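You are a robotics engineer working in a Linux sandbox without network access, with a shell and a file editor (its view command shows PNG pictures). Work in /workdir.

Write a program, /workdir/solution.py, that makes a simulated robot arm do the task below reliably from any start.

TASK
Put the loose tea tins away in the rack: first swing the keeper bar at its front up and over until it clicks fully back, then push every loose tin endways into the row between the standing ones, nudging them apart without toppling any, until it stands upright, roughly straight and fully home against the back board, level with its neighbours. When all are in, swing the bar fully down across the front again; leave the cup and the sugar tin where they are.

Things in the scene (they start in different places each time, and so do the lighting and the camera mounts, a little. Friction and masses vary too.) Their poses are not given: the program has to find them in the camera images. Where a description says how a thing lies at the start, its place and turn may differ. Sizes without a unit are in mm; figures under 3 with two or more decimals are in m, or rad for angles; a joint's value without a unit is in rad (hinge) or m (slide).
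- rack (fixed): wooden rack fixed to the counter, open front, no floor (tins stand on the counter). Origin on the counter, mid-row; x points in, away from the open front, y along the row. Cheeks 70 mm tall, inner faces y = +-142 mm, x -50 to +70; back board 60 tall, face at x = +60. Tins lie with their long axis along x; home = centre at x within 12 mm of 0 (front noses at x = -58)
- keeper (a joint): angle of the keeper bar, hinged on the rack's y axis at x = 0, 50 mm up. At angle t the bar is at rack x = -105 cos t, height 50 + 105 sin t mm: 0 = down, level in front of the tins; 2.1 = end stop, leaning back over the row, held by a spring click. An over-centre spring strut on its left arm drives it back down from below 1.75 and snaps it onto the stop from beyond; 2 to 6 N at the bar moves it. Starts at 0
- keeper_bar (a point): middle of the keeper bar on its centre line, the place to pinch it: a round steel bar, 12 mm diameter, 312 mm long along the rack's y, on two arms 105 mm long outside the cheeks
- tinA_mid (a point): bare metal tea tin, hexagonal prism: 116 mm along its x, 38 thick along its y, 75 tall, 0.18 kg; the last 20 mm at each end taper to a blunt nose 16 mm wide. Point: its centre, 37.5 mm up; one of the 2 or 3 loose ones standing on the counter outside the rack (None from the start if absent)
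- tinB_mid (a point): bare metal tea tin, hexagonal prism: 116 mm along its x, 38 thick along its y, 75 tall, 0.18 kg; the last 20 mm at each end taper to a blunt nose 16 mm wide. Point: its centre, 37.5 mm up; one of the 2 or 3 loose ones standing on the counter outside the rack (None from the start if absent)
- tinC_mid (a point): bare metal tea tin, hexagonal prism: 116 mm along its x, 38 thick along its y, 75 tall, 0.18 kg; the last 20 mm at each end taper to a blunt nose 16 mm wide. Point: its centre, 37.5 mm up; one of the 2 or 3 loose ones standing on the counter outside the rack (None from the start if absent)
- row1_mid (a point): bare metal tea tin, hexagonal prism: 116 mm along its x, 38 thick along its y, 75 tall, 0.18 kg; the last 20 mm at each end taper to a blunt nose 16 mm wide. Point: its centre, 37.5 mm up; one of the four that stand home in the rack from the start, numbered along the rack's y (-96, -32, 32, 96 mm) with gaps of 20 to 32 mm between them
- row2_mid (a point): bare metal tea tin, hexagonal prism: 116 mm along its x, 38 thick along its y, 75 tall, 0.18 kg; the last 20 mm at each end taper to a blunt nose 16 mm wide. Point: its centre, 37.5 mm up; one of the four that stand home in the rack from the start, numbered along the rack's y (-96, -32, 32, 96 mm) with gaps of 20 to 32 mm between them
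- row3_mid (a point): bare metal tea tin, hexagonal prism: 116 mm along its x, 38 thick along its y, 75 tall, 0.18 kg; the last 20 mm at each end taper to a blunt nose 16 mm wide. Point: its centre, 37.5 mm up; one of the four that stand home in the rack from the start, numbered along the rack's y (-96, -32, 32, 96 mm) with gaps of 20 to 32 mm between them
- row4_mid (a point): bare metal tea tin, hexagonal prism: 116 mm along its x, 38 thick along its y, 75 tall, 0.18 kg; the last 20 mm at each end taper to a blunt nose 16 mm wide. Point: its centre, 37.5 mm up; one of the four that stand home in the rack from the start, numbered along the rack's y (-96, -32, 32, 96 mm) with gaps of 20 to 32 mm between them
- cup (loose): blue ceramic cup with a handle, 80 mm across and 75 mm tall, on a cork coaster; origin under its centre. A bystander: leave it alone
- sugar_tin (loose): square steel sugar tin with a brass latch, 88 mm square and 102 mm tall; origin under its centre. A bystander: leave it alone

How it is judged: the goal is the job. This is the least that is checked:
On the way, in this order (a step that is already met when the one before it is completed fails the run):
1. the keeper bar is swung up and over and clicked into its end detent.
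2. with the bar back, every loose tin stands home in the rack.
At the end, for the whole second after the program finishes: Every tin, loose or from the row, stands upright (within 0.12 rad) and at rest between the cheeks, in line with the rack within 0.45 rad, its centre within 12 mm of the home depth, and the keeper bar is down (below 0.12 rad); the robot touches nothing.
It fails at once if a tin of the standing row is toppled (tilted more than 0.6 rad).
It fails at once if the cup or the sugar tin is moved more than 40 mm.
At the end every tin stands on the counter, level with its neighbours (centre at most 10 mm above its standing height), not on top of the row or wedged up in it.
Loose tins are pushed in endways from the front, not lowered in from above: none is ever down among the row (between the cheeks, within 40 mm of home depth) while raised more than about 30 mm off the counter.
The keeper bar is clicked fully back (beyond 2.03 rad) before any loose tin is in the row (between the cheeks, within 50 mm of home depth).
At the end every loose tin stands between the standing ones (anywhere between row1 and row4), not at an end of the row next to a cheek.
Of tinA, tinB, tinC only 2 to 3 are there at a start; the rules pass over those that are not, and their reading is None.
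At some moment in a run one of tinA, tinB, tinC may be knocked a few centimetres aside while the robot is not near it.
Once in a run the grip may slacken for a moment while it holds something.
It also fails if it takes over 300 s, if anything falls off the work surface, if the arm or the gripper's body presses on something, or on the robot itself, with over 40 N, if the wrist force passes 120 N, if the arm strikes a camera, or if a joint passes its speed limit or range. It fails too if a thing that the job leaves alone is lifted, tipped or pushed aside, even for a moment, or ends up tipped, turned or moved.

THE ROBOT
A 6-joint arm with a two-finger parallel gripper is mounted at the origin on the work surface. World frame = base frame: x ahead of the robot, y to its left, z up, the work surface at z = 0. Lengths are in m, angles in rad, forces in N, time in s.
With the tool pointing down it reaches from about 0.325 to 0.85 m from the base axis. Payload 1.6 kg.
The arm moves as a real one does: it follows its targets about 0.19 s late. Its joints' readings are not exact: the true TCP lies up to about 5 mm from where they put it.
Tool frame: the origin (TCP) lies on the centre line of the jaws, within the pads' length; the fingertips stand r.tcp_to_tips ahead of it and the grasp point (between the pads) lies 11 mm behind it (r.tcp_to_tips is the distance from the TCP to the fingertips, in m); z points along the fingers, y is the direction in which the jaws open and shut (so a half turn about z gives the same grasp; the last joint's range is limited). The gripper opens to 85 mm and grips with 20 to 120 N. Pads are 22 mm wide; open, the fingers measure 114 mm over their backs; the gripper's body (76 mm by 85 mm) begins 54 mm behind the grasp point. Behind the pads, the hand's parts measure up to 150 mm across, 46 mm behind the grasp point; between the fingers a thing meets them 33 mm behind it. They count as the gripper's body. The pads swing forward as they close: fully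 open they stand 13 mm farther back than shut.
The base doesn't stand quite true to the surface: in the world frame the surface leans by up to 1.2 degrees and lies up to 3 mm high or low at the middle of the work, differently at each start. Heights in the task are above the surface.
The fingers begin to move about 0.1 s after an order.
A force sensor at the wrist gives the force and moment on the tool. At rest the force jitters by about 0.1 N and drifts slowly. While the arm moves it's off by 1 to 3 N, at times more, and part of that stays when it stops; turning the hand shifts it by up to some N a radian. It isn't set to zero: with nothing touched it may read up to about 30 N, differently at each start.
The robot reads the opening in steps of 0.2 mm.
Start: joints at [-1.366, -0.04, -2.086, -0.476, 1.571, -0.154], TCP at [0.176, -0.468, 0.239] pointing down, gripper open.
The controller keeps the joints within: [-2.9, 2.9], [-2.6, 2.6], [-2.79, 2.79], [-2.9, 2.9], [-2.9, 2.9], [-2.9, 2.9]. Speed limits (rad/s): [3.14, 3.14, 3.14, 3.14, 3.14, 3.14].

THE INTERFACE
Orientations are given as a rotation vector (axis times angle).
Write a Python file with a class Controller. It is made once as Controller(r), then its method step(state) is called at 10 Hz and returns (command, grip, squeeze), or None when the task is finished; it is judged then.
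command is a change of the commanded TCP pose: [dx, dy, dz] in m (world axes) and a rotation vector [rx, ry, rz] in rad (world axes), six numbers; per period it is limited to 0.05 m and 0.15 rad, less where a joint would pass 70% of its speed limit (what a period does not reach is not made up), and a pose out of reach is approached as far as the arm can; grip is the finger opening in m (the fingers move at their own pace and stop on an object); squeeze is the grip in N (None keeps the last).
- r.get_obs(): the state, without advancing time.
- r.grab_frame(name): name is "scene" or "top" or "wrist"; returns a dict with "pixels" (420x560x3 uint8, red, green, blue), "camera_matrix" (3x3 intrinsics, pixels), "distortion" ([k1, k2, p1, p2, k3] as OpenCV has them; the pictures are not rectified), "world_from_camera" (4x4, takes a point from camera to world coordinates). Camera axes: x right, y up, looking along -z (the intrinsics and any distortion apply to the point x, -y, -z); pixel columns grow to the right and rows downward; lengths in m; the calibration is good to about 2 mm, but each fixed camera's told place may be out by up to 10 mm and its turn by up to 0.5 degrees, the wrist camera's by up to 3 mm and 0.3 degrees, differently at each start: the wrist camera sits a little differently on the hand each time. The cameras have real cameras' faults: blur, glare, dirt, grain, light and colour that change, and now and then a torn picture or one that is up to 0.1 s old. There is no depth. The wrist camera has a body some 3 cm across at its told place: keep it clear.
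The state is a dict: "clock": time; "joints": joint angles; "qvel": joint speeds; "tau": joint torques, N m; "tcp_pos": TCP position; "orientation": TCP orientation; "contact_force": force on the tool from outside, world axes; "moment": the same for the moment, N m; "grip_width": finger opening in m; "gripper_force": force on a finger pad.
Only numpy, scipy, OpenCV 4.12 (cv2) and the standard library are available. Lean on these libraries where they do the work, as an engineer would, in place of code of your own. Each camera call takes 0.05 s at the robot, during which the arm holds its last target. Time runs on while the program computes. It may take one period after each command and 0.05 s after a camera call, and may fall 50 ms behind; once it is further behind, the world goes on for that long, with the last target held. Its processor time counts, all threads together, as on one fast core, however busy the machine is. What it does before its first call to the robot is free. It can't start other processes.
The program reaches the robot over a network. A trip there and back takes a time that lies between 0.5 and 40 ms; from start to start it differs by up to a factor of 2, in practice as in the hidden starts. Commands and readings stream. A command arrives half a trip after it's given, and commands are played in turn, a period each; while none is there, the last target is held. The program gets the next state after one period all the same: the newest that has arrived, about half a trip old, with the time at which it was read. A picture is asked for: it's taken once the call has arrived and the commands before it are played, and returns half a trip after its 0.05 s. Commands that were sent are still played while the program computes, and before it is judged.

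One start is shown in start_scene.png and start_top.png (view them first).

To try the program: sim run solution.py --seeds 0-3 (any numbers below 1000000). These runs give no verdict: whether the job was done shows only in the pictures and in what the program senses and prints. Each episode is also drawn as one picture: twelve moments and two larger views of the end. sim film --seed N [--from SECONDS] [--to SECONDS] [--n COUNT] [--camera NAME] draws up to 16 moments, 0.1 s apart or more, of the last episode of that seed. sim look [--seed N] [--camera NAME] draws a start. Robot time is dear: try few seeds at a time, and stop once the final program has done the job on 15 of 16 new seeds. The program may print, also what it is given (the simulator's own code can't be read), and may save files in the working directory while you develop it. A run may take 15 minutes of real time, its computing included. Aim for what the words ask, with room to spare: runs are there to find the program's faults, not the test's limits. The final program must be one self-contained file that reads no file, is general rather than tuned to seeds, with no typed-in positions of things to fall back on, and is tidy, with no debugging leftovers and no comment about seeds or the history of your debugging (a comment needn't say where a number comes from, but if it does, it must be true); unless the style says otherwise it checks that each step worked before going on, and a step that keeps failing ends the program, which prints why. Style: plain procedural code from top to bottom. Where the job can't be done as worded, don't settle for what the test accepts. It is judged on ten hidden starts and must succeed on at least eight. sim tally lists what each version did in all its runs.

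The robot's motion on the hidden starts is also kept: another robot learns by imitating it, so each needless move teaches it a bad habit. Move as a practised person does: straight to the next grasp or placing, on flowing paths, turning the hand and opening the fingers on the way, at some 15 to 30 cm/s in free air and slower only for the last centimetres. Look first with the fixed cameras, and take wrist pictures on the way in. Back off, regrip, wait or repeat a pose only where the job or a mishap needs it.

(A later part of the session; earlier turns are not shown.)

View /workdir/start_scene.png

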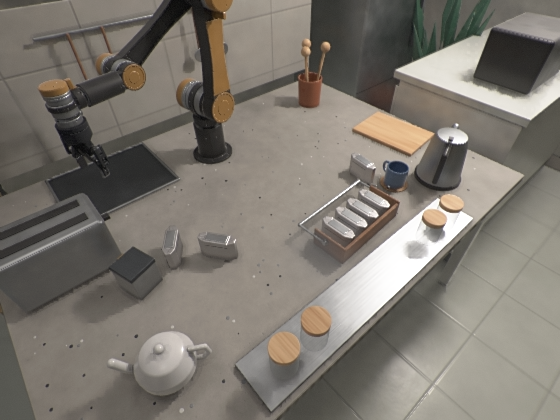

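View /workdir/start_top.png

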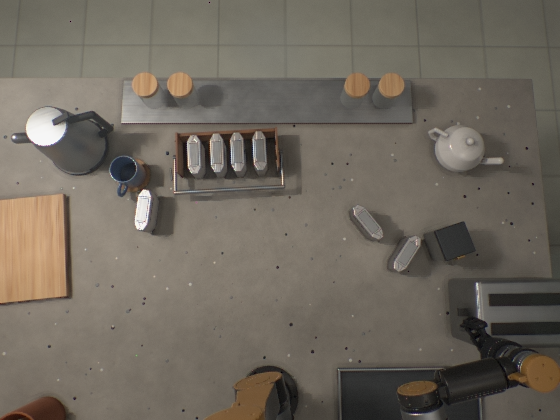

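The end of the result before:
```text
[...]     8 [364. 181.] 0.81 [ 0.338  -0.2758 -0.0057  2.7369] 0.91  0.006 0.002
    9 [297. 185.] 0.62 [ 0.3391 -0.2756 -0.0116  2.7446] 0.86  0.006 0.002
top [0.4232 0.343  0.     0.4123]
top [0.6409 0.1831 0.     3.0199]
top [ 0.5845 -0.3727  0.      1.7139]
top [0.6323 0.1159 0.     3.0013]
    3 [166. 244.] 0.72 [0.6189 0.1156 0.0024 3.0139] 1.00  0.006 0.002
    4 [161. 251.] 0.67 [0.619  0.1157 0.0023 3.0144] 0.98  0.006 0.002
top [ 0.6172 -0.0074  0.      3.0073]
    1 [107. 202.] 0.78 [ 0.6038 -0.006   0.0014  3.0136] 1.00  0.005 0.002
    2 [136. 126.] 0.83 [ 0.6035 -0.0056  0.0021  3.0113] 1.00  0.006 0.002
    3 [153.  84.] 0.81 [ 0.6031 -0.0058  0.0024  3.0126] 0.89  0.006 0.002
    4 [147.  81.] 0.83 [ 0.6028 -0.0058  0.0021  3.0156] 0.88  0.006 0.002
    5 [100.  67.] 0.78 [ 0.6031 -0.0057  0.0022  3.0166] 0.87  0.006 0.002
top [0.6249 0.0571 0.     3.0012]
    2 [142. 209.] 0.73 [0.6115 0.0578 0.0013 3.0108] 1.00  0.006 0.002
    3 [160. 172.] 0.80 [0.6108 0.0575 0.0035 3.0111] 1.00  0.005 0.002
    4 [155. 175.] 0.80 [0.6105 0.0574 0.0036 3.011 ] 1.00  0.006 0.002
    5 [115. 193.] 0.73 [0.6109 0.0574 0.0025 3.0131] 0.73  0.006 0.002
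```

```bash
cd /workdir/dev; cat >> p1.py <<'E'


def likeness(frame, pose):
    """How well the weaker end of a lid at this pose shows its tapering sides, up to 1."""
    points = to_world(pose, at_height(LID_POINTS, TIN_HEIGHT))
    normals = at_height(turn(LID_NORMALS, pose[3]), 0.0)
    tangents = at_height(turn(LID_NORMALS, pose[3] + np.pi / 2), 0.0)
    across, along = (np.diff(sample(frame["light"], project(frame, points[:, None] + [[-0.002], [0.002]] * d[:, None])))[:, 0]
                     for d in (normals, tangents))
    size = np.hypot(across, along) + 1e-9
    votes = np.clip(across / size, 0, 1) ** 6 * size / (size + 0.02)
    ends = [votes[side * LID_POINTS[:, 0] > 0.030].mean() for side in (-1, 1)]
    return min(ends)
E
cat > t2.py <<'E'
exec(open('t1.py').read().split('ims=[]')[0])
for s in range(20):
    d=load(s);f=pic(d['top']);g=pic(d['scene'])
    L=find_lids(f,np.array([.5,0,0,0]),(.3,.62),np.arange(36)*np.pi/36,.003)[:11]
    print(s,' '.join('%d/%d'%(l[4]*100,100*likeness(f,fit_tin(f,l,0)[0])) for l in L))
    out=[]
    for a,b in ((f,g),(g,f)):
        for c in find_shape(a,SUGAR,np.array([.5,0,SUGAR_HEIGHT,0]),(.28,.6),np.arange(24)*np.pi/48,.003,signed=False)[:8]:
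            o=find_shape(b,SUGAR,c[:4],(.035,.035),[-.05,0,.05],.003,signed=False)[0]
            out.append((int(100*(c[4]+o[4])),int(c[0]*1e3),int(c[1]*1e3)))
    print('      ',sorted(out)[::-1][:4])
E
python3 t2.py
```

```text
0 90/82 89/87 89/79 87/82 86/75 86/83 82/78 70/37 61/31 54/29 54/30
       [(137, 428, -450), (135, 443, -450), (80, 584, -36), (79, 647, 174)]
1 90/82 89/84 89/85 88/84 87/84 79/77 65/39 61/37 60/20 55/36 51/39
       [(127, 443, -477), (126, 458, -495), (81, 614, 18), (80, 578, 27)]
2 89/83 89/82 88/83 88/82 88/83 81/79 66/35 65/59 62/38 59/35 58/38
       [(134, 434, -513), (134, 425, -513), (81, 686, 87), (80, 668, -99)]
3 90/83 89/85 89/84 87/81 80/75 79/62 63/22 56/18 55/39 54/19 54/35
       [(153, 458, -510), (148, 440, -513), (94, 683, -45), (86, 713, -60)]
4 90/87 90/82 89/80 88/84 84/80 82/76 62/34 57/27 55/25 54/26 53/21
       [(141, 386, -453), (138, 371, -456), (79, 692, -135), (79, 683, -525)]
5 91/85 91/85 90/85 90/86 87/79 78/77 70/36 64/31 63/36 62/33 61/35
       [(141, 437, -480), (134, 458, -498), (89, 626, -51), (88, 623, -114)]
6 83/83 80/82 80/72 80/78 76/82 74/77 52/33 49/34 48/17 47/35 46/47
       [(133, 455, -477), (130, 458, -480), (79, 671, 114), (76, 617, -63)]
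7 92/85 91/88 91/88 91/86 87/83 85/73 81/80 61/30 59/31 58/30 57/18
       [(145, 548, -378), (143, 545, -375), (89, 674, 27), (82, 677, -105)]
8 91/87 90/88 90/87 90/87 87/84 86/84 78/76 64/41 58/41 53/35 53/37
       [(123, 416, -507), (117, 431, -507), (81, 599, 0), (78, 611, -120)]
9 86/83 86/83 86/81 86/86 82/82 78/80 76/74 64/36 57/30 57/37 52/21
       [(110, 407, -519), (107, 419, -522), (77, 581, -9), (77, 458, 303)]
10 91/86 90/86 90/84 90/84 89/81 79/69 66/27 64/32 56/28 52/36 49/23
       [(131, 413, -501), (123, 422, -498), (85, 695, -207), (85, 674, -9)]
11 88/82 88/81 87/81 86/83 77/74 74/74 56/27 50/30 48/17 44/27 44/16
       [(122, 455, -516), (115, 452, -504), (77, 602, -21), (74, 572, 33)]
12 92/88 92/88 92/85 91/83 89/81 88/84 87/84 67/36 63/45 62/27 61/40
       [(130, 458, -486), (125, 446, -483), (89, 581, -120), (88, 587, -87)]
13 89/84 88/84 88/82 88/83 88/85 84/83 84/83 68/39 60/30 59/30 48/31
       [(135, 419, -474), (132, 422, -480), (77, 704, 114), (75, 728, 84)]
14 91/86 91/87 90/84 90/84 83/76 82/73 80/70 61/39 60/39 56/32 55/38
       [(150, 446, -483), (150, 446, -486), (95, 524, -489), (83, 644, -45)]
15 93/86 93/86 92/87 92/86 90/81 90/85 81/63 68/31 66/42 66/39 60/33
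       [(138, 446, -519), (130, 434, -510), (93, 620, 39), (88, 716, -537)]
16 89/85 89/87 87/87 87/86 84/83 77/73 65/60 53/37 51/21 50/37 50/33
       [(129, 404, -486), (127, 419, -471), (85, 695, -66), (82, 653, -57)]
17 90/83 90/85 89/84 89/87 89/86 81/76 72/37 66/43 62/31 58/33 53/30
       [(152, 452, -492), (150, 482, -507), (84, 662, -3), (83, 716, 30)]
18 87/82 86/82 85/74 85/79 81/74 81/76 79/69 60/31 53/22 52/32 51/26
       [(127, 443, -480), (123, 425, -480), (75, 434, -375), (73, 518, -486)]
19 93/87 93/89 92/86 91/87 91/87 91/85 86/84 68/31 59/21 57/34 57/42
       [(129, 443, -456), (126, 452, -441), (87, 572, -99), (83, 572, -60)]
```

```bash
cd /workdir/dev; python3 - <<'E'
s=open('p1.py').read()
s=s.replace('''REACH = (0.325, 0.85)
''','''REACH = (0.325, 0.85)

# The hand and its motion. Heights are those of the TCP above the counter.
PERIOD = 0.1
METRIC = np.array([1, 1, 1, 0.22])      # a turn of 1 rad counts as this much travel
ACCELERATION = 0.6
FAST, MEDIUM, SLOW = 0.28, 0.14, 0.06
TRAVEL_Z, GATE_Z, GRIP_Z, PUSH_Z = 0.175, 0.115, 0.050, 0.046
PAD_HALF, PAD_CENTRE = 0.011, 0.011     # half a pad's width; grasp point to TCP
GRIP_BACK = 0.025                       # a tin is held this far behind its centre
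TIN_OPENING, BAR_OPENING, BAR_WIDTH = 0.062, 0.040, 0.012
TIN_SQUEEZE, BAR_SQUEEZE = 80, 30
FINGER_ROW, PALM_ROW, JAW_COLUMN = 250, 345, 310    # where the hand shows in a wrist picture
''')
s=s.replace('''A hand pose is (x, y, z, heading, lean): heading is the direction of the wrist
camera's side of the hand, lean tips the fingers along the jaws' direction.
''','''The hand always points down. Its pose is (x, y, z, heading), where heading is the
direction of the wrist camera's side of the hand.
''')
a=s.index('def picture');b=s.index('def sample')
s=s[:a]+'''def picture(arm, camera, count=1):
    """A frame, with its log brightness (edges do not depend on exposure) and the part clear of the hand."""
    frames = [arm.robot.grab_frame(camera) for _ in range(count)]
    frame = dict(frames[0])
    pixels = np.median([f["pixels"] for f in frames], 0) if count > 1 else frame["pixels"]
    red, green, blue = cv2.split(cv2.GaussianBlur(pixels.astype(np.float32), (0, 0), 0.7))
    grey = (np.minimum(np.minimum(red, green), blue) + (red + green + blue) / 3) / 2
    frame["light"] = np.log(grey + 1 + 0.1 * grey.mean())
    frame["blue"] = np.log((blue + 10) / (red + 10))
    frame["clear"] = np.pad(np.ones(np.array(grey.shape) - 8, np.float32), 4)
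    if camera == "wrist":
        between = np.abs(np.arange(grey.shape[1]) - JAW_COLUMN) < 1050 * arm.state["grip_width"] - 8
        frame["clear"][FINGER_ROW:, ~between] = 0
        frame["clear"][PALM_ROW:] = 0
    return frame


'''+s[b:]
s=s.replace('''    height, width = frame["light"].shape
''','').replace('''np.all((pixels > 4) & (pixels < [width - 4, height - 4]), 1)''','''sample(frame["clear"], pixels[None])[0] > 0.99''')
s=s.replace("image=None, signed=True","image=\"light\", signed=True").replace('frame["light"] if image is None else image','frame[image]')
s=s.replace("from scipy import ndimage, optimize","from scipy import ndimage")
open('p1b.py','w').write(s)
E
cat > p2.py <<'E'


def scan_for_tins(frame, level):
    """Poses of all the tins that a fixed camera sees in front of the robot."""
    window = np.array([0.53, 0, level, 0])
    tins = []
    for lid in find_lids(frame, window, (0.32, 0.62), np.arange(36) * np.pi / 36, 0.003)[:14]:
        pose = fit_tin(frame, lid, 0)[0]
        quality = likeness(frame, pose)
        if lid[4] > 0.55 and quality > 0.5 and np.hypot(*pose[:2]) > REACH[0] - 0.03:
            tins.append((quality + lid[4], pose))
    kept = []
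    for _, pose in sorted(tins, key=lambda t: -t[0]):
        if all(np.linalg.norm(pose[:2] - other[:2]) > 0.033 for other in kept):
            kept.append(pose)
    return kept


def find_row(tins):
    """The rack's pose and the indices of its four tins, in order; None if no four stand in a row."""
    best, best_error = None, 0.010
    for chosen in itertools.combinations(np.argsort([t[1] for t in tins]), 4):
        centres = np.array([tins[i][:3] for i in chosen])
        along = ROW_Y @ centres
        rack = np.r_[centres.mean(0), np.arctan2(-along[0], along[1])]
        error = np.abs(to_local(rack, centres)[:, :2] - np.c_[np.zeros(4), ROW_Y]).max()
        if error < best_error:
            best, best_error = (rack, chosen), error
    return best


def find_bystanders(top, side):
    """Outlines of the cup, with its coaster and handle, and of the sugar tin."""
    cup = find_shape(top, circle(CUP_RADIUS), np.array([0.53, 0, CUP_HEIGHT, 0]), (0.3, 0.6), [0], 0.004, "blue")[0]
    window, votes = np.array([0.53, 0, SUGAR_HEIGHT, 0]), []
    for first, second in ((top, side), (side, top)):
        for square in find_shape(first, SUGAR, window, (0.3, 0.6), np.arange(24) * np.pi / 48, 0.003, signed=False)[:8]:
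            other = find_shape(second, SUGAR, square[:4], (0.035, 0.035), [-0.05, 0, 0.05], 0.003, signed=False)[0]
            votes.append((square[4] + other[4], square if first is top else other))
    sugar = max(votes, key=lambda vote: vote[0])[1]
    return circle(CUP_RADIUS + 0.028) + cup[:2], turn(SUGAR * 1.08, sugar[3]) + sugar[:2]


def survey(arm):
    """Find everything with the fixed cameras."""
    for _ in range(3):
        top = picture(arm, "top", 3)
        tins = scan_for_tins(top, 0.0)
        found = find_row(tins)
        if found and len(tins) >= 6:
            break
    if not found or len(tins) < 5:
        raise Failure("the top camera does not show the row and loose tins")
    rack, chosen = found
    cup, sugar = find_bystanders(top, picture(arm, "scene"))
    row = [np.array([0, to_local(rack, tins[i])[1], 0, 0]) for i in chosen]
    loose = [tin for i, tin in enumerate(tins) if i not in chosen][:3]
    return SimpleNamespace(rack=rack, rack_from_top=rack.copy(), row=row, loose=loose, cup=cup, sugar=sugar,
                           gaps=[0, 1, 2])


def change_frame(pose, old, new):
    """The pose that stands to `new` as `pose` stands to `old`."""
    return np.r_[to_world(new, to_local(old, pose)), pose[3] + new[3] - old[3]]


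def in_rack(world, pose):
    return np.r_[to_world(world.rack, pose[:3]), world.rack[3] + pose[3]]


def adopt_rack(world, rack):
    """Take the wrist camera's rack pose, and correct the top camera's other findings with it."""
    shift = rack - world.rack
    shift[3] = 0
    world.loose = [tin + shift for tin in world.loose]
    world.cup, world.sugar = world.cup + shift[:2], world.sugar + shift[:2]
    world.rack = rack


def look_at_row(arm, world, rack):
    """The rack's pose from a wrist picture of the untouched row, or None."""
    frame = picture(arm, "wrist")
    centres = np.array([tin[:3] for tin in world.row])
    shifts = []
    for centre in to_world(rack, centres):
        if sample(frame["clear"], project(frame, centre + [0, 0, TIN_HEIGHT])[None, None]) > 0:
            lid = find_lids(frame, np.r_[centre, rack[3]], (0.028, 0.028), [0], 0.002)[0]
            shifts.append((lid[4], lid[:3] - centre))
    if not shifts:
        return None
    start = rack + np.r_[max(shifts, key=lambda s: s[0])[1], 0]
    points = np.vstack([at_height(LID_POINTS, TIN_HEIGHT) + centre for centre in centres])

    def place(p, model):
        return to_world(start + p[:4], model + np.outer(model[:, 1], [0, 0, p[4]]))

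    change, share = fit_edges(frame, place, points, np.tile(LID_NORMALS, (4, 1)),
                              [0.005, 0.005, 0.008, 0.01, 0.005], (9, 5, 3, 2))
    print('row fit', start + change[:4], share)  #DBG
    return start + change[:4] if share > 0.4 else None


def look_at_tin(arm, pose, reach):
    """The pose of the tin standing within reach of `pose`, from a wrist picture, or None."""
    frame = picture(arm, "wrist")
    angles = np.arange(-9, 10) * 0.07 if reach < 0.04 else np.arange(-22, 23) * 0.07
    lid = find_lids(frame, pose, (reach, reach), angles, 0.002)[0]
    pose, share = fit_tin(frame, lid, 0.008)
    print('tin fit', pose, lid[4], share)  #DBG
    return pose if lid[4] > 0.45 and share > 0.5 else None


def update_loose(arm, world):
    """Follow loose tins that have been knocked aside; one hidden by the arm keeps its pose."""
    frame = picture(arm, "top")
    shift = np.r_[world.rack[:3] - world.rack_from_top[:3], 0]
    seen = [np.array(tin) for tin in scan_for_tins(frame, 0.0)]
    seen = [tin + shift for tin in seen if not inside_rack(world, tin + shift)]
    pairs = sorted((np.linalg.norm(new[:2] - old[:2]), i, j)
                   for i, old in enumerate(world.loose) for j, new in enumerate(seen))
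    old_left, new_left = set(range(len(world.loose))), set(range(len(seen)))
    for distance, i, j in pairs:
        if distance < 0.10 and i in old_left and j in new_left:
            world.loose[i] = seen[j]
            old_left.remove(i)
            new_left.remove(j)
    room = len(world.gaps) - len(world.loose)
    world.loose += [seen[j] for j in sorted(new_left) if likeness(frame, seen[j] - shift) > 0.6][:room]


def inside_rack(world, tin):
    x, y, _ = to_local(world.rack, tin)
    return -0.07 < x < 0.08 and abs(y) < BAR_HALF


def update_row(arm, world):
    """Measure those tins of the row that the wrist camera sees."""
    frame = picture(arm, "wrist")
    for i, tin in enumerate(world.row):
        expected = in_rack(world, np.array([-0.010, tin[1], 0, 0]))
        corners = project(frame, to_world(expected, at_height(TIN[2:6], TIN_HEIGHT)))
        if sample(frame["clear"], corners[None]).min() > 0:
            lid = find_lids(frame, expected, (0.022, 0.014), np.arange(-6, 7) * 0.05, 0.002)[0]
            pose, share = fit_tin(frame, lid, 0.006)
            print('  row', i, np.round(to_local(world.rack, pose) * 1e3, 1), round(pose[3] - world.rack[3], 3), round(lid[4], 2), round(share, 2))  #DBG
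            if lid[4] > 0.35 and share > 0.5:
                world.row[i] = np.r_[to_local(world.rack, pose)[:2], 0, pose[3] - world.rack[3]]


# ---------------------------------------------------------------- planning

MAP_CELL, MAP_CORNER, MAP_SHAPE = 0.004, np.array([0.0, -0.9]), (250, 450)


def distance_map(polygons):
    free = np.full(MAP_SHAPE, 255, np.uint8)
    for polygon in polygons:
        cv2.fillPoly(free, [np.round((polygon - MAP_CORNER) / MAP_CELL)[:, ::-1].astype(np.int32)], 0)
    return cv2.distanceTransform(free, cv2.DIST_L2, 5) * MAP_CELL


def obstacle_maps(world, others):
    """Distances to what is in the way of the fingers, of the wider hand above them, and to the raised keeper."""
    def on_rack(polygon):
        return turn(polygon, world.rack[3]) + world.rack[:2]

    keeper = on_rack(box(0.010, 0.065, -BAR_HALF - 0.006, BAR_HALF + 0.020))
    rack = on_rack(box(-TIN_HALF, 0.070, -BAR_HALF - 0.006, BAR_HALF + 0.020))
    tins = [turn(TIN, tin[3]) + tin[:2] for tin in others]
    return distance_map([rack, world.cup, world.sugar] + tins), distance_map([keeper, world.sugar]), distance_map([keeper])


def clearance(distances, hands, shape):
    """Least distance from points fixed to the hand to the obstacles, for hand poses (..., 4)."""
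    spots = (hands[..., :2] @ [1, 1j])[..., None] + np.exp(1j * hands[..., 3:]) * (shape @ [1, 1j])
    rows = np.clip((spots.real - MAP_CORNER[0]) / MAP_CELL + 0.5, 0, MAP_SHAPE[0] - 1).astype(int)
    columns = np.clip((spots.imag - MAP_CORNER[1]) / MAP_CELL + 0.5, 0, MAP_SHAPE[1] - 1).astype(int)
    return distances[rows, columns].min(-1)


OPEN_FINGERS = outline(box(-0.014, 0.014, -0.048, 0.048), 0.012)[0]
WIDE_HAND = outline(box(-0.020, 0.020, -0.064, 0.064), 0.04)[0]
HELD_TIN = np.vstack([TIN, [[0, 0.019], [0, -0.019]], box(-0.039, -0.011, -0.038, 0.038)]) + [GRIP_BACK, 0]


def hand_over(pose, forward, z, heading=0.0):
    """The hand pose at a height over a point on a thing's x axis."""
    return np.r_[to_world(pose, [forward, 0, z]), pose[3] + heading]


def curves(start, end, pulls, runs, turns, count):
    """Cubic curves that leave by `pulls` and arrive along the end's heading; each turns within a part of its way."""
    u = np.linspace(0, 1, count)[:, None]
    second = end[:2] - runs[:, None] * turn([1, 0], end[3])
    xy = ((1 - u) ** 3 * start[:2] + 3 * u * (1 - u) ** 2 * (start[:2] + pulls)[:, None]
          + 3 * u * u * (1 - u) * second[:, None] + u ** 3 * end[:2])
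    part = np.clip((u - turns[:, None, :1]) / np.diff(turns)[:, None], 0, 1)
    heading = start[3] + (end[3] - start[3]) * part * part * (3 - 2 * part)
    way = np.cumsum(np.linalg.norm(np.diff(xy, axis=1, prepend=xy[:, :1]), axis=2), 1)[..., None]
    return np.concatenate([xy, start[2] + (end[2] - start[2]) * way / way[:, -1:], heading], 2)


def plan_carry(start, end, low_map, high_map):
    """The shortest smooth way for a held tin that keeps clear of the maps' obstacles: (cost, path) or None."""
    span = np.linalg.norm(end[:2] - start[:2])
    direct = (end[:2] - start[:2]) / 3
    pulls = [direct] + [turn([size, 0], a) for size in (0.12, 0.26) for a in np.arange(12) * np.pi / 6]
    options = list(itertools.product(pulls, (0.25 * span + 0.01, 0.5 * span + 0.03), ((0, 0.9), (0, 0.55), (0.35, 0.92))))
    pulls, runs, turns = (np.array(column) for column in zip(*options))
    paths = curves(start, end, pulls, runs, turns, 26)
    room = np.minimum(clearance(low_map, paths, HELD_TIN), clearance(high_map, paths, WIDE_HAND) + 0.010)
    needed = np.minimum(0.014, np.minimum(room[:, :1] - 0.003 + np.arange(26) * 0.002,
                                          room[:, -1:] - 0.005 + np.arange(26)[::-1] * 0.002))
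    radius = np.linalg.norm(paths[..., :2], axis=2)
    # Kitchen things stand farther out than the tins, so the way never leads outward.
    limit = np.maximum(np.abs(start[:2]), np.abs(end[:2])) + 0.015
    good = ((room >= needed) & (room > 0) & (radius > min(REACH[0], radius[0, 0], radius[0, -1]) - 0.005)
            & (np.abs(paths[..., :2]) < limit).all(2)).all(1)
    if not good.any():
        return None
    steps = np.diff(paths, axis=1) * METRIC
    bends = np.abs(wrap(np.diff(np.arctan2(steps[..., 1], steps[..., 0])))).sum(1)
    cost = np.linalg.norm(steps, axis=2).sum(1) + 0.02 * bends + 0.5 * np.maximum(0.03 - room, 0).sum(1)
    k = np.where(good, cost, np.inf).argmin()
    return cost[k], curves(start, end, pulls[k:k + 1], runs[k:k + 1], turns[k:k + 1], 80)[0]


def plan_slot(world, tin):
    """Where a tin goes: (gap number, index in the row, y at which its nose enters, final y)."""
    side = to_local(world.rack, tin)[1]
    gap = min(world.gaps, key=lambda g: (g == 1, (1 - g) * side))
    index = gap + 1 + sum(g not in world.gaps for g in range(gap))
    left, right = world.row[index - 1], world.row[index]
    # Leave room on either side for the tins that are there and those still to come.
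    to_come = sorted(set(world.gaps) - {gap}, key=lambda g: g == 1)[:len(world.loose) - 1]
    before = index + sum(g < gap for g in to_come)
    after = len(world.row) - index + sum(g > gap for g in to_come)
    free = CHEEK_Y - TIN_WIDTH / 2 - 0.009
    final = np.clip((left[1] + right[1]) / 2, before * TIN_WIDTH - free, free - after * TIN_WIDTH)
    noses = [t[1] - TIN_HALF * np.sin(t[3]) for t in (left, right)]
    play = max((noses[1] - noses[0]) / 2 - NOSE_WIDTH - 0.010, 0)
    return gap, index, np.clip(final, np.mean(noses) - play, np.mean(noses) + play), final


def hand_for_tin(world, x, y, lift, hold):
    """The hand pose that puts a tin, held at `hold` in the hand's frame, at a place in the rack."""
    return in_rack(world, np.r_[np.array([x, y, lift]) - hold, 0])


LINE_UP_X = -2 * TIN_HALF - 0.018       # a tin's centre, with its nose just short of the row


def choose_tin(arm, world):
    """The index of the tin to fetch next, and its pose with x along the end that will lead."""
    options = []
    for i, tin in enumerate(world.loose):
        low_map, high_map, _ = obstacle_maps(world, world.loose[:i] + world.loose[i + 1:])
        end = hand_for_tin(world, LINE_UP_X, plan_slot(world, tin)[2], 0, [GRIP_BACK, 0, -GRIP_Z])
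        blocked = clearance(low_map, end, HELD_TIN) < 0.006
        bearing = np.arctan2(tin[1], tin[0])
        for flip in (0, np.pi):
            pose = np.r_[tin[:3], bearing + wrap(tin[3] + flip - bearing)]
            hand = hand_over(pose, -GRIP_BACK, GRIP_Z)
            if abs(pose[3] - bearing) > 2.7:
                continue
            room = min(clearance(low_map, hand, OPEN_FINGERS), clearance(high_map, hand, WIDE_HAND) + 0.008)
            carry = plan_carry(hand, end, low_map, high_map)
            cost = (np.linalg.norm((hand - arm.pose) * METRIC) + 60 * max(0.014 - room, 0) + 5 * blocked
                    + (carry[0] if carry else 0.5 + np.linalg.norm((end - hand) * METRIC)))
            print('   option', i, pose, 'room %.3f' % room, carry and round(carry[0], 2), round(cost, 2))  #DBG
            options.append((cost, i, pose))
    return min(options, key=lambda option: option[0])[1:]


# ------------------------------------------------------------------ motion

def hand_rotation(heading):
    return Rotation.from_euler("xz", [np.pi, heading])


def measured_pose(arm):
    axes = Rotation.from_rotvec(arm.state["orientation"]).as_matrix()
    return np.r_[arm.state["tcp_pos"], arm.pose[3] + wrap(np.arctan2(axes[1, 0], axes[0, 0]) - arm.pose[3])]


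def command(arm, pose):
    """One period: move the commanded pose to `pose`."""
    rotation = hand_rotation(pose[3])
    change = np.r_[pose[:3] - arm.pose[:3], (rotation * arm.rotation.inv()).as_rotvec()]
    arm.velocity = (pose - arm.pose) * METRIC / PERIOD
    arm.pose, arm.rotation = np.array(pose), rotation
    yield change, arm.grip, arm.squeeze


def stopping_speed(distance):
    half_step = ACCELERATION * PERIOD / 2
    return min(np.sqrt(2 * ACCELERATION * distance + half_step ** 2) - half_step, distance / PERIOD)


def steer(arm, goal, speed):
    """One period towards a goal, within the limits of speed and acceleration."""
    way = (goal - arm.pose) * METRIC
    distance = np.linalg.norm(way) + 1e-9
    change = way / distance * min(speed, stopping_speed(distance)) - arm.velocity
    change *= min(1, 1.4 * ACCELERATION * PERIOD / (np.linalg.norm(change) + 1e-9))
    yield from command(arm, arm.pose + (arm.velocity + change) * PERIOD / METRIC)


def distance_to(pose, goal):
    return np.linalg.norm((goal - pose) * METRIC)


def glide(arm, goal, speed, blend=0.0003):
    """Head for a goal until within `blend` of it; the next move rounds the corner."""
    while distance_to(arm.pose, goal) > blend:
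        yield from steer(arm, goal, speed)


def timed(path, speeds):
    """One pose per period along a dense path, from rest to rest, slower in its bends."""
    steps = np.diff(path, axis=0) * METRIC
    lengths = np.linalg.norm(steps, axis=1) + 1e-9
    bend = np.linalg.norm(np.diff(steps / lengths[:, None], axis=0), axis=1) / lengths[1:]
    speed = np.minimum(speeds, np.r_[0, np.maximum(np.sqrt(ACCELERATION / (bend + 1e-6)), SLOW), 0])
    for i in range(1, len(path)):
        speed[i] = min(speed[i], np.sqrt(speed[i - 1] ** 2 + 2 * ACCELERATION * lengths[i - 1]))
    for i in range(len(path) - 2, -1, -1):
        speed[i] = min(speed[i], np.sqrt(speed[i + 1] ** 2 + 2 * ACCELERATION * lengths[i]))
    times = np.r_[0, np.cumsum(2 * lengths / (speed[1:] + speed[:-1]))]
    ticks = np.linspace(0, times[-1], int(np.ceil(times[-1] / PERIOD)) + 1)[1:]
    return np.stack([np.interp(ticks, times, column) for column in path.T], 1)


def wait(arm, periods):
    for _ in range(periods):
        yield from command(arm, arm.pose)


def pinch(arm, width, squeeze):
    """Close the fingers; returns whether they hold something of that width."""
    arm.grip, arm.squeeze = 0.0, squeeze
    for _ in range(12):
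        before = arm.state["grip_width"]
        yield from wait(arm, 1)
        now = arm.state["grip_width"]
        if arm.state["gripper_force"] > 0.4 * squeeze and before - now < 0.002 or now < width - 0.006:
            break
    return holding(arm, width)


def holding(arm, width):
    return abs(arm.state["grip_width"] - width) < 0.004


def let_go(arm, opening, clear):
    """Open the fingers, waiting only until they are `clear` apart."""
    arm.grip = opening
    for _ in range(10):
        yield from wait(arm, 1)
        if arm.state["grip_width"] > clear:
            break


def force(arm, world):
    """The force on the hand along the rack's axes, relative to the last zeroing."""
    felt = arm.state["contact_force"] - arm.force_zero
    return np.r_[turn(felt[:2], -world.rack[3]), felt[2]]


def come_down(arm, pose, hand_at, look):
    """Travel to a thing and start down on it, correcting its pose from wrist pictures on the way.

    hand_at(pose, z) is the hand's pose over it, look(pose, misses) a new pose or None.
    Returns the pose once two pictures agree, or None.
    """
    yield from glide(arm, hand_at(pose, TRAVEL_Z), FAST, 0.025)
    last, misses = None, 0
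    for _ in range(40):
        lined_up = distance_to(arm.pose, hand_at(pose, arm.pose[2] - pose[2])) < 0.03
        yield from steer(arm, hand_at(pose, GATE_Z if lined_up and not misses else TRAVEL_Z - 0.02), 0.08)
        here = measured_pose(arm)
        if distance_to(here, hand_at(pose, here[2] - pose[2])) > 0.03:
            continue
        seen = look(pose, misses)
        if seen is None:
            misses += 1
            if misses > 4:
                return None
        elif last is not None and distance_to(seen * [1, 1, 0.5, 1], last * [1, 1, 0.5, 1]) < 0.004:
            pose = (seen + last) / 2
            while distance_to(arm.pose, hand_at(pose, arm.pose[2] - pose[2])) > 0.008:
                yield from steer(arm, hand_at(pose, GATE_Z), MEDIUM)
            return pose
        else:
            pose = last = seen
        yield from steer(arm, hand_at(pose, GATE_Z), 0.08)
    return None


def descend(arm, goal):
    """Go down to a grasp; returns False if the fingers land on something."""
    arm.force_zero = arm.state["contact_force"]
    while distance_to(arm.pose, goal) > 0.0003:
        yield from steer(arm, goal, MEDIUM)
        if arm.state["contact_force"][2] - arm.force_zero[2] > 12:
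            return False
    return True


def rise(arm, world, blend=0.03):
    yield from glide(arm, np.r_[arm.pose[:2], world.rack[2] + TRAVEL_Z, arm.pose[3]], FAST, blend)


# --------------------------------------------------------------- the steps

def hand_at_bar(rack, angle, above=0.0):
    z = HINGE_Z + BAR_ARM * np.sin(angle) - PAD_CENTRE + above
    return hand_over(rack, -BAR_ARM * np.cos(angle), z, -np.pi / 2)


def swing_bar(arm, world, start, stop):
    """Pinch the bar from just above, swing it and let go; returns the angle to which it was held."""
    reached = start
    if (yield from descend(arm, hand_at_bar(world.rack, start))) and (yield from pinch(arm, BAR_WIDTH, BAR_SQUEEZE)):
        path = np.array([hand_at_bar(world.rack, angle) for angle in np.linspace(start, stop, 60)])
        give = np.zeros(4)
        hinge = to_world(world.rack, [0, 0, HINGE_Z - PAD_CENTRE])
        for pose in timed(path, np.r_[np.full(54, 0.15), np.full(6, SLOW)]):
            yield from command(arm, pose + give)
            x, _, z = to_local(np.r_[hinge, world.rack[3]], arm.state["tcp_pos"])
            if not holding(arm, BAR_WIDTH):
                break
            reached = np.arctan2(z, -x)
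        else:
            yield from wait(arm, 2)
            x, _, z = to_local(np.r_[hinge, world.rack[3]], arm.state["tcp_pos"])
            reached = np.arctan2(z, -x)
    yield from let_go(arm, BAR_OPENING, 0.020)
    print('swing reached', reached)  #DBG
    return reached


def open_keeper(arm, world):
    arm.grip = BAR_OPENING
    rack = yield from come_down(arm, world.rack, lambda rack, z: hand_over(rack, -BAR_ARM, z, -np.pi / 2),
                                lambda rack, _: look_at_row(arm, world, rack))
    if rack is None:
        raise Failure("the wrist camera does not find the row")
    adopt_rack(world, rack)
    reached = yield from swing_bar(arm, world, 0.0, BAR_STOP - 0.01)
    if reached < 1.9:
        raise Failure("the keeper bar does not swing back")


def close_keeper(arm, world):
    arm.grip = BAR_OPENING
    yield from glide(arm, hand_at_bar(world.rack, BAR_STOP, 0.05), FAST, 0.008)
    reached = yield from swing_bar(arm, world, BAR_STOP, 0.03)
    yield from glide(arm, hand_at_bar(world.rack, 0.0, 0.09), FAST)


def fetch(arm, world, index, pose):
    """Grip a loose tin by its rear; returns where it sits in the hand's frame, or None."""
    arm.grip = TIN_OPENING
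    pose = yield from come_down(arm, pose, lambda tin, z: hand_over(tin, -GRIP_BACK, z),
                                lambda tin, misses: look_at_tin(arm, tin, 0.07 if misses else 0.03))
    if pose is None:
        return None
    world.loose[index] = pose
    if not ((yield from descend(arm, hand_over(pose, -GRIP_BACK, GRIP_Z)))
            and (yield from pinch(arm, TIN_WIDTH, TIN_SQUEEZE))):
        return None
    return look_in_hand(arm)


def look_in_hand(arm):
    """Where the held tin's base centre sits in the frame of the resting hand."""
    hand = measured_pose(arm)
    pose, share = fit_tin(picture(arm, "wrist"), hand_over(hand, GRIP_BACK, -GRIP_Z), 0.003)
    hold = to_local(hand, pose)
    print('hold', hold, pose[3] - hand[3], share)  #DBG
    return hold


def carry_in(arm, world, index, hold, entry, final):
    low_map, high_map, keeper_map = obstacle_maps(world, world.loose[:index] + world.loose[index + 1:])
    end = hand_for_tin(world, LINE_UP_X, entry, 0.005, hold)
    carry = plan_carry(arm.pose, end, low_map, high_map)
    if carry:
        path = carry[1]
        way = np.r_[0, np.cumsum(np.linalg.norm(np.diff(path, axis=0) * METRIC, axis=1))]
        path[:, 2] += 0.008 * np.minimum(1, np.sqrt(way / 0.015)) * np.minimum(1, (way[-1] - way) / 0.08)
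        path = np.vstack([arm.pose, path[1:]])
    else:
        raise Failure("no way")
    xs = np.linspace(LINE_UP_X, -0.051, 30)[1:]
    inward = [hand_for_tin(world, x, np.interp(x, [-0.105, -0.070], [entry, final]),
                           np.interp(x, [LINE_UP_X, -0.051], [0.005, 0.002]), hold) for x in xs]
    speeds = np.r_[np.full(len(path), 0.24), np.where(xs < -0.125, MEDIUM, SLOW)]
    for pose in timed(np.vstack([path, inward]), speeds):
        yield from command(arm, pose)
        if not holding(arm, TIN_WIDTH):
            raise Failure("lost")
    yield from wait(arm, 1)


def push_home(arm, world, x, y):
    """With the hand low in front of the row, shut the fingers behind a tin at (x, y) and push it to the back board."""
    yield from glide(arm, in_rack(world, np.array([x - TIN_HALF - PAD_HALF - 0.010, y, PUSH_Z, 0])), MEDIUM, 0.004)
    arm.grip, arm.squeeze = 0.0, 20
    behind = in_rack(world, np.array([x - TIN_HALF - PAD_HALF - 0.010, y, PUSH_Z, 0]))
    for _ in range(8):
        yield from steer(arm, behind, MEDIUM)
        if arm.state["grip_width"] < 0.020:
            break
    arm.force_zero = arm.state["contact_force"]
    home = BOARD_X - 2 * TIN_HALF - PAD_HALF
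    yield from glide(arm, in_rack(world, np.array([home - 0.003, y, PUSH_Z, 0])), 0.08)
    limit = in_rack(world, np.array([home + 0.006, y, PUSH_Z, 0]))
    for _ in range(12):
        yield from steer(arm, limit, 0.012)
        if force(arm, world)[0] < -12:
            break
    print('push', to_local(world.rack, arm.state['tcp_pos']), force(arm, world))  #DBG
    yield from glide(arm, in_rack(world, np.array([home - 0.015, y, PUSH_Z + 0.004, 0])), MEDIUM, 0.008)
    above = in_rack(world, np.array([home - 0.015, y, TRAVEL_Z, 0]))
    while arm.state["tcp_pos"][2] < world.rack[2] + 0.115:
        yield from steer(arm, above, 0.2)
    update_row(arm, world)


def do_job(arm):
    world = survey(arm)
    arm.world = world  #DBG
    yield from open_keeper(arm, world)
    yield from rise(arm, world, 0.015)
    while world.loose:
        index, pose = choose_tin(arm, world)
        hold = yield from fetch(arm, world, index, pose)
        if hold is None:
            raise Failure("no grip")
        gap, place, entry, final = plan_slot(world, pose)
        print('slot', gap, place, entry, final)  #DBG
        yield from carry_in(arm, world, index, hold, entry, final)
        yield from let_go(arm, 0.050, 0.042)
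        del world.loose[index]
        world.gaps.remove(gap)
        world.row.insert(place, np.array([0, final, 0, 0]))
        for i in range(place + 1, len(world.row)):
            world.row[i][1] = max(world.row[i][1], world.row[i - 1][1] + TIN_WIDTH)
        for i in range(place - 1, -1, -1):
            world.row[i][1] = min(world.row[i][1], world.row[i + 1][1] - TIN_WIDTH)
        yield from push_home(arm, world, -0.051, final - hold[1])
        update_loose(arm, world)
        yield from rise(arm, world, 0.02)
    yield from close_keeper(arm, world)


class Controller:
    def __init__(self, r):
        self.arm = SimpleNamespace(robot=r, state=None, pose=np.zeros(4), velocity=np.zeros(4), rotation=None,
                                   grip=TIN_OPENING, squeeze=BAR_SQUEEZE, force_zero=np.zeros(3))
        self.job = do_job(self.arm)

    def step(self, state):
        arm = self.arm
        arm.state = {name: np.asarray(value) for name, value in state.items()}
        if arm.rotation is None:
            arm.pose, arm.rotation = measured_pose(arm), Rotation.from_rotvec(state["orientation"])
        try:
            return next(self.job, None)
        except Failure as failure:
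            print("Stopped:", failure)
            return None
E
sed -i 's/^from types import/import itertools\nfrom types import/' p1b.py; cat p1b.py p2.py > main.py
cat > wrap.py <<'E'

import pickle as _pk, traceback as _tb
np.set_printoptions(precision=4,suppress=True,linewidth=160)
_C=Controller
_print=print
_now=[0]
def print(*a): _print('%.1f'%_now[0],*a)
class _R:
    def __init__(s,r): s.r=r;s.fr=[];s.tcp_to_tips=r.tcp_to_tips
    def grab_frame(s,n):
        f=s.r.grab_frame(n);s.fr.append((_now[0],n,f));return f
class Controller(_C):
    def __init__(s,r): s.R=_R(r);super().__init__(s.R);s.log=[]
    def step(s,st):
        _now[0]=st['clock']
        try: c=super().step(st)
        except Exception: _print(_tb.format_exc());c=None
        g=s.job;names=[]
        while g is not None and getattr(g,'gi_frame',None): names.append(g.gi_code.co_name);g=g.gi_yieldfrom
        s.log.append((st,s.arm.pose.copy(),s.arm.grip,'/'.join(names[1:-1])))
        if c is None:
            k=int(s.R.fr[0][2]['world_from_camera'][0,3]*1e6)
            _pk.dump((s.log,s.R.fr,s.arm.world if hasattr(s.arm,'world') else None),open('/workdir/data/run%d.pkl'%k,'wb'));_print('KEY',k)
        return c
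E
cat > go.sh <<'E'
cd /workdir; cat dev/main.py dev/wrap.py > dev/try.py; sim run dev/try.py --seeds $1 > o.txt; python3 - <<'P'
import re,os
t=open('/workdir/o.txt').read()
for blk in re.split(r'(?m)^(?=seed \d+:)',t):
    m=re.match(r'seed (\d+):',blk);k=re.search(r'KEY (\d+)',blk)
    if m and k: os.rename(f'data/run{k[1]}.pkl',f'data/r{m[1]}.pkl');open(f'data/r{m[1]}.txt','w').write(blk)
P
E
cat > lg.py <<'E'
import sys,pickle,numpy as np
from main import *
log,fr,w=pickle.load(open(f'/workdir/data/r{sys.argv[1]}.pkl','rb'))
a,b=float(sys.argv[2]),float(sys.argv[3]);f0=log[0][0]['contact_force']
for st,q,g,n in log:
    if a<=st['clock']<=b:
        F=st['contact_force']-f0;F=np.r_[turn(F[:2],-w.rack[3]),F[2]]
        print('%.2f'%st['clock'],'c %6.1f %6.1f %6.1f'%tuple(to_local(w.rack,q)*1e3),'h%.2f'%(q[3]-w.rack[3]),'m %6.1f %6.1f %6.1f'%tuple(to_local(w.rack,st['tcp_pos'])*1e3),'F %5.1f %5.1f %5.1f'%tuple(F),'w %.1f g %.0f'%(st['grip_width']*1e3,st['gripper_force']),n[-28:])
E
bash go.sh 0; cat ../o.txt
```

```text
seed 0: stopped at 5.94 s: the force at the wrist passed 120 N (5.94 s, 0.21 s of it while the program computed)
  peaks (forces smoothed over 0.04 s; joint_speed as a share of its limit): {'wrist_N': 123.89, 'joint_speed': 0.28}
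  printed:
    3.2 row fit [ 0.6163  0.0886 -0.0007 -0.1285] 0.967391304347826
    3.5 row fit [ 0.6156  0.0883  0.0001 -0.1271] 0.9259259259259259
seed 0 drawn, picture: /workdir/pics/film_23_0.png
1 run
```

View /workdir/pics/film_23_0.png

```bash
cd /workdir; sim film --seed 0 --from 4.4 --to 5.9 --n 12 --camera wrist
```

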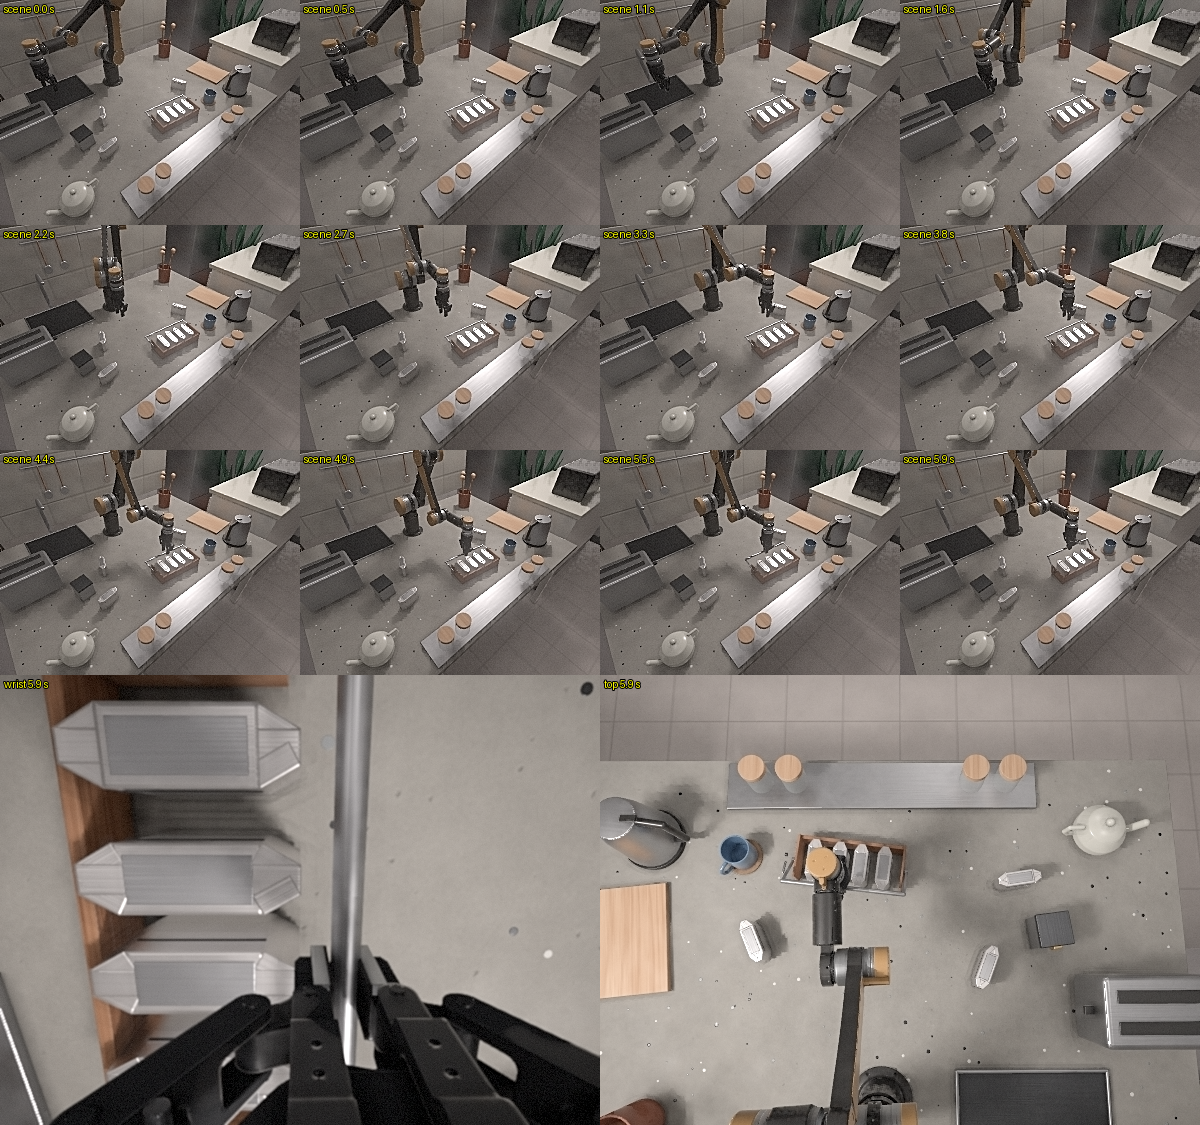

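```text
picture: /workdir/pics/part_0_0.png
```

```bash
cd /workdir/dev; python3 - <<'E'
s=open('wrap.py').read()
a=s.index("        s.log.append")
s=s[:a]+'''        if not s.log:
            k=int(s.R.fr[0][2]['world_from_camera'][0,3]*1e6);_print('KEY',k);s.log=[1];s.f=open('/workdir/data/run%d.pkl'%k,'wb')
        _pk.dump(((st,s.arm.pose.copy(),s.arm.grip,'/'.join(names[1:-1])),s.R.fr,getattr(s.arm,'world',None)),s.f);s.f.flush();s.R.fr=[]
        return c
'''
open('wrap.py','w').write(s)
open('c.py','a').write('''
def run(s):
    f=open(f'/workdir/data/r{s}.pkl','rb');log=[];fr=[]
    while True:
        try: a,b,w=pickle.load(f)
        except Exception: return log,fr,w
        log.append(a);fr+=b
''')
s=open('lg.py').read().replace("log,fr,w=pickle.load(open(f'/workdir/data/r{sys.argv[1]}.pkl','rb'))","from c import run\nlog,fr,w=run(sys.argv[1])")
open('lg.py','w').write(s)
E
bash go.sh 0; cat ../o.txt; python3 lg.py 0 3 7
```

View /workdir/pics/part_0_0.png

```text
seed 0: stopped at 5.94 s: the force at the wrist passed 120 N (5.94 s, 0.21 s of it while the program computed)
  peaks (forces smoothed over 0.04 s; joint_speed as a share of its limit): {'wrist_N': 123.89, 'joint_speed': 0.28}
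  printed:
    KEY 360159
    3.2 row fit [ 0.6163  0.0886 -0.0007 -0.1285] 0.967391304347826
    3.5 row fit [ 0.6156  0.0883  0.0001 -0.1271] 0.9259259259259259
seed 0 drawn, picture: /workdir/pics/film_24_0.png
1 run
3.01 c  -96.0   -9.3  172.7 h-1.56 m -121.8  -64.8  183.7 F  -0.2  -0.9   0.3 w 40.1 g 0 open_keeper/come_down/steer
3.11 c  -94.7   -6.2  165.5 h-1.56 m -112.3  -43.0  181.5 F   1.2   1.3   0.0 w 40.1 g 0 open_keeper/come_down/steer
3.21 c  -96.2   -5.2  157.7 h-1.56 m -104.8  -25.8  178.7 F   0.5   0.1   0.1 w 40.1 g 0 open_keeper/come_down/steer
3.39 c  -97.7   -4.2  150.0 h-1.56 m  -97.8  -10.6  170.5 F   0.4   0.0   0.1 w 40.1 g 0 open_keeper/come_down/steer
3.49 c -100.6   -2.6  136.4 h-1.57 m  -95.8   -8.2  167.1 F   0.5   0.3  -0.0 w 40.1 g 0 open_keeper/come_down/steer
3.67 c -101.2   -2.2  122.4 h-1.57 m  -96.7   -6.3  157.0 F   0.3  -0.2  -0.3 w 40.1 g 0 eper/swing_bar/descend/steer
3.77 c -101.8   -1.8  108.4 h-1.57 m  -97.6   -5.4  150.4 F   0.6  -0.3   0.7 w 40.1 g 0 eper/swing_bar/descend/steer
3.87 c -102.5   -1.5   94.4 h-1.57 m  -99.2   -4.4  139.3 F   0.7   0.0  -0.0 w 40.1 g 0 eper/swing_bar/descend/steer
3.97 c -103.1   -1.1   80.4 h-1.57 m -100.2   -3.8  126.4 F   0.3  -0.2  -0.2 w 40.1 g 0 eper/swing_bar/descend/steer
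4.07 c -103.7   -0.7   66.5 h-1.57 m -101.0   -3.4  112.8 F   0.5  -0.3   0.9 w 40.1 g 0 eper/swing_bar/descend/steer
4.17 c -104.4   -0.4   52.5 h-1.57 m -101.7   -3.0   98.9 F   0.4  -0.9   0.0 w 40.1 g 0 eper/swing_bar/descend/steer
4.27 c -104.8   -0.1   42.4 h-1.57 m -102.3   -2.6   85.0 F   0.7  -0.5   0.3 w 40.1 g 0 eper/swing_bar/descend/steer
4.37 c -105.0   -0.0   39.0 h-1.57 m -103.0   -2.2   71.0 F   0.1   0.1  -0.4 w 40.1 g 0 eper/swing_bar/descend/steer
4.47 c -105.0   -0.0   39.0 h-1.57 m -103.8   -1.9   58.2 F   0.4   0.4  -0.8 w 40.1 g 0 _keeper/swing_bar/pinch/wait
4.57 c -105.0   -0.0   39.0 h-1.57 m -104.5   -1.8   48.9 F   0.7   0.0  -0.7 w 40.1 g 0 _keeper/swing_bar/pinch/wait
4.67 c -105.0   -0.0   39.0 h-1.57 m -104.8   -1.6   44.3 F   0.5  -0.5  -0.7 w 31.8 g 0 _keeper/swing_bar/pinch/wait
4.77 c -105.0   -0.0   39.0 h-1.57 m -104.8   -1.6   42.7 F   0.3  -0.3  -0.2 w 16.6 g 0 _keeper/swing_bar/pinch/wait
4.87 c -105.0   -0.0   39.0 h-1.57 m -104.7   -1.5   42.4 F  -7.7  -1.7   9.8 w 11.0 g 35 _keeper/swing_bar/pinch/wait
4.97 c -104.9   -0.0   42.3 h-1.57 m -104.7   -1.6   42.4 F  -8.6  -1.8  11.1 w 11.0 g 35 open_keeper/swing_bar
5.07 c -104.3   -0.0   50.8 h-1.57 m -104.7   -1.5   42.4 F  -8.9  -2.0  11.2 w 11.0 g 35 open_keeper/swing_bar
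5.17 c -101.8   -0.0   64.5 h-1.57 m -104.9   -1.5   42.5 F   0.5  -0.7   1.1 w 11.0 g 34 open_keeper/swing_bar
5.27 c  -97.2   -0.0   78.6 h-1.57 m -105.0   -1.6   45.5 F  10.6   1.1  -5.4 w 11.0 g 33 open_keeper/swing_bar
5.37 c  -90.7   -0.0   92.0 h-1.57 m -104.5   -1.7   52.8 F   9.4   2.4  -7.8 w 11.0 g 33 open_keeper/swing_bar
5.47 c  -82.3   -0.0  104.2 h-1.57 m -102.9   -1.8   63.3 F   4.5   0.9  -8.2 w 11.0 g 33 open_keeper/swing_bar
5.57 c  -72.3    0.0  115.2 h-1.57 m -100.0   -1.8   74.8 F  -4.0  -1.9  -5.3 w 11.0 g 32 open_keeper/swing_bar
5.67 c  -60.8    0.0  124.6 h-1.57 m  -95.8   -1.9   86.0 F -19.3  -3.9   2.2 w 11.0 g 33 open_keeper/swing_bar
5.77 c  -48.2    0.0  132.3 h-1.57 m  -90.4   -1.8   96.3 F -49.2 -10.5  21.1 w 11.0 g 35 open_keeper/swing_bar
5.87 c  -34.5    0.0  138.2 h-1.57 m  -83.2   -1.7  106.7 F -93.8 -20.7  59.2 w 11.0 g 48 open_keeper/swing_bar
```

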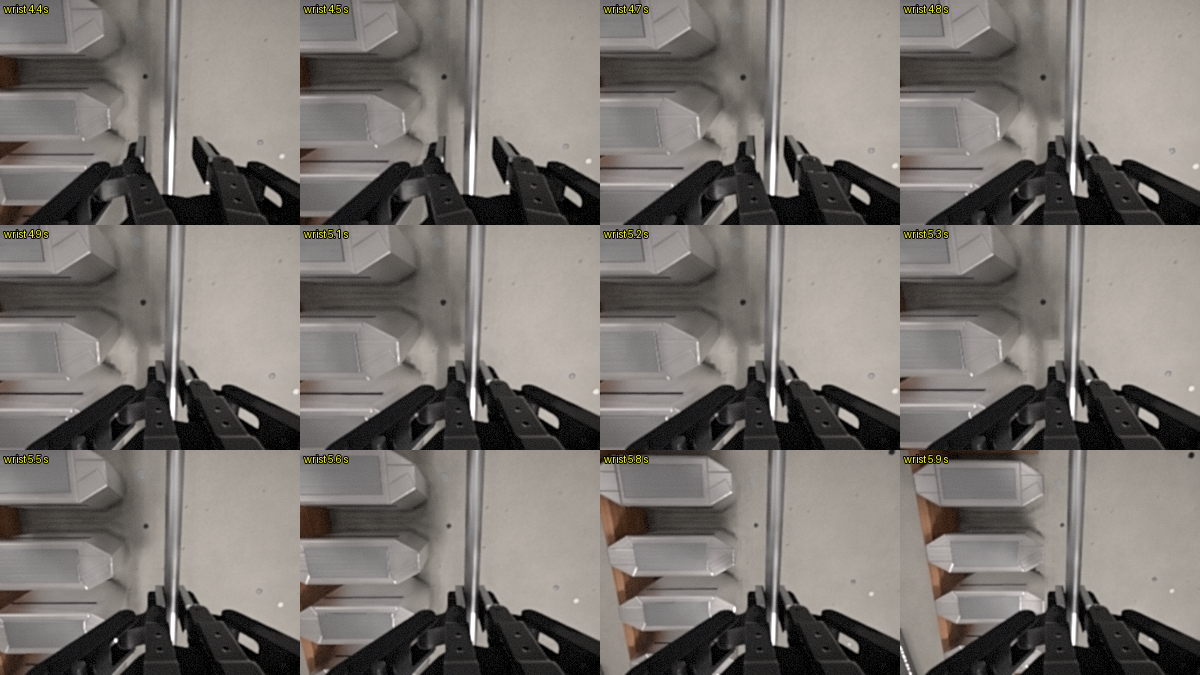

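```bash
cd /workdir/dev; cat > t3.py <<'E'
from c import *
from main import *
import glob
log,fr,w=run(0)
C=np.array([to_local(w.rack,l[1]) for l in log])*1e3;M=np.array([to_local(w.rack,l[0]['tcp_pos']) for l in log])*1e3;T=np.array([l[0]['clock'] for l in log])
F=np.array([l[0]['contact_force']-log[0][0]['contact_force'] for l in log])
idx=[k for k in range(8,len(log)) if T[k]<4.8 and abs(T[k]-T[k-6]-.6)<.02]
A=[];b=[]
for k in idx:
    for ax in range(3): A.append(np.r_[C[k-np.arange(2,8),ax]-C[k-1,ax],np.eye(3)[ax]]);b.append(M[k,ax]-C[k-1,ax])
x=np.linalg.lstsq(np.array(A),np.array(b),rcond=None)[0];print(x,1-x[:6].sum(),np.std(np.array(A)@x-b))
for k in range(8,len(log)):
    if T[k]>4.2:
        p=C[k-1]+x[:6]@(C[k-np.arange(2,8)]-C[k-1])+x[6:]
        o=Rotation.from_rotvec(log[k][0]['orientation'])*hand_rotation(log[k][1][3]).inv()
        print('%.2f'%T[k],(M[k]-p).round(2),F[k].round(1),(o.as_rotvec()*1e3).round(1),(log[k][0]['moment']-log[0][0]['moment']).round(2))
E
python3 t3.py
```

```text
[-0.1593  0.8591  0.0537 -0.1741  0.3108 -0.0782  0.1048 -1.2473  2.1077] 0.188074300922911 0.6724825747461444
4.27 [ 0.59 -0.2   0.9 ] [ 0.6 -0.6  0.3] [-5.9  0.9  0.3] [ 0.03 -0.01  0.02]
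4.37 [ 0.53 -0.18  0.19] [ 0.1  0.  -0.4] [-5.9  1.  -0.2] [ 0.03 -0.02  0.01]
4.47 [ 0.33 -0.24 -0.02] [ 0.4  0.3 -0.8] [-6.   1.6 -0.8] [ 0.04 -0.02  0.02]
4.57 [ 0.07 -0.32  0.4 ] [ 0.7 -0.1 -0.7] [-5.9  2.1 -1.3] [ 0.03 -0.01  0.01]
4.67 [-0.   -0.31  0.09] [ 0.4 -0.6 -0.7] [-6.1  1.8 -1.3] [ 0.04 -0.01  0.  ]
4.77 [ 0.05 -0.27  0.13] [ 0.2 -0.4 -0.2] [-6.1  1.2 -1.3] [ 0.03 -0.02  0.01]
4.87 [ 0.15 -0.28  1.33] [-7.8 -0.7  9.8] [-6.6  0.2  0.4] [-0.06  1.47  0.  ]
4.97 [ 0.17 -0.32  1.59] [-8.7 -0.7 11.1] [-7.1 -0.3  0.6] [-0.06  1.66 -0.  ]
5.07 [ 0.14 -0.28  0.69] [-9.1 -0.8 11.2] [-7.2 -0.4  0.6] [-0.07  1.71 -0.  ]
5.17 [-0.08 -0.3  -0.25] [ 0.4 -0.7  1.1] [-7.2  0.2  0.6] [ 0.04 -0.04  0.  ]
5.27 [-0.62 -0.35 -1.39] [10.6 -0.2 -5.4] [-6.2  2.2  0.2] [ 0.1  -1.61  0.03]
5.37 [-1.14 -0.44 -1.96] [ 9.6  1.1 -7.8] [-6.2  4.8  0.6] [ 0.33 -1.23  0.03]
5.47 [-2.24 -0.53 -3.45] [ 4.6  0.3 -8.2] [-6.4  8.  -0.1] [ 0.18 -0.45  0.02]
5.57 [-3.82 -0.58 -4.49] [-4.2 -1.4 -5.3] [-7.6 11.9  0.3] [-0.02  1.03  0.01]
5.67 [-5.79 -0.63 -5.58] [-19.7  -1.4   2.2] [-10.7  16.9   2.1] [-0.16  3.9  -0.02]
5.77 [-8.44 -0.55 -7.72] [-50.1  -4.1  21.1] [-11.1  23.1   3.2] [-0.58  9.43 -0.03]
5.87 [-10.91  -0.44  -8.39] [-95.7  -8.6  59.2] [-12.6  27.1   4.8] [-1.4  17.94 -0.04]
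```

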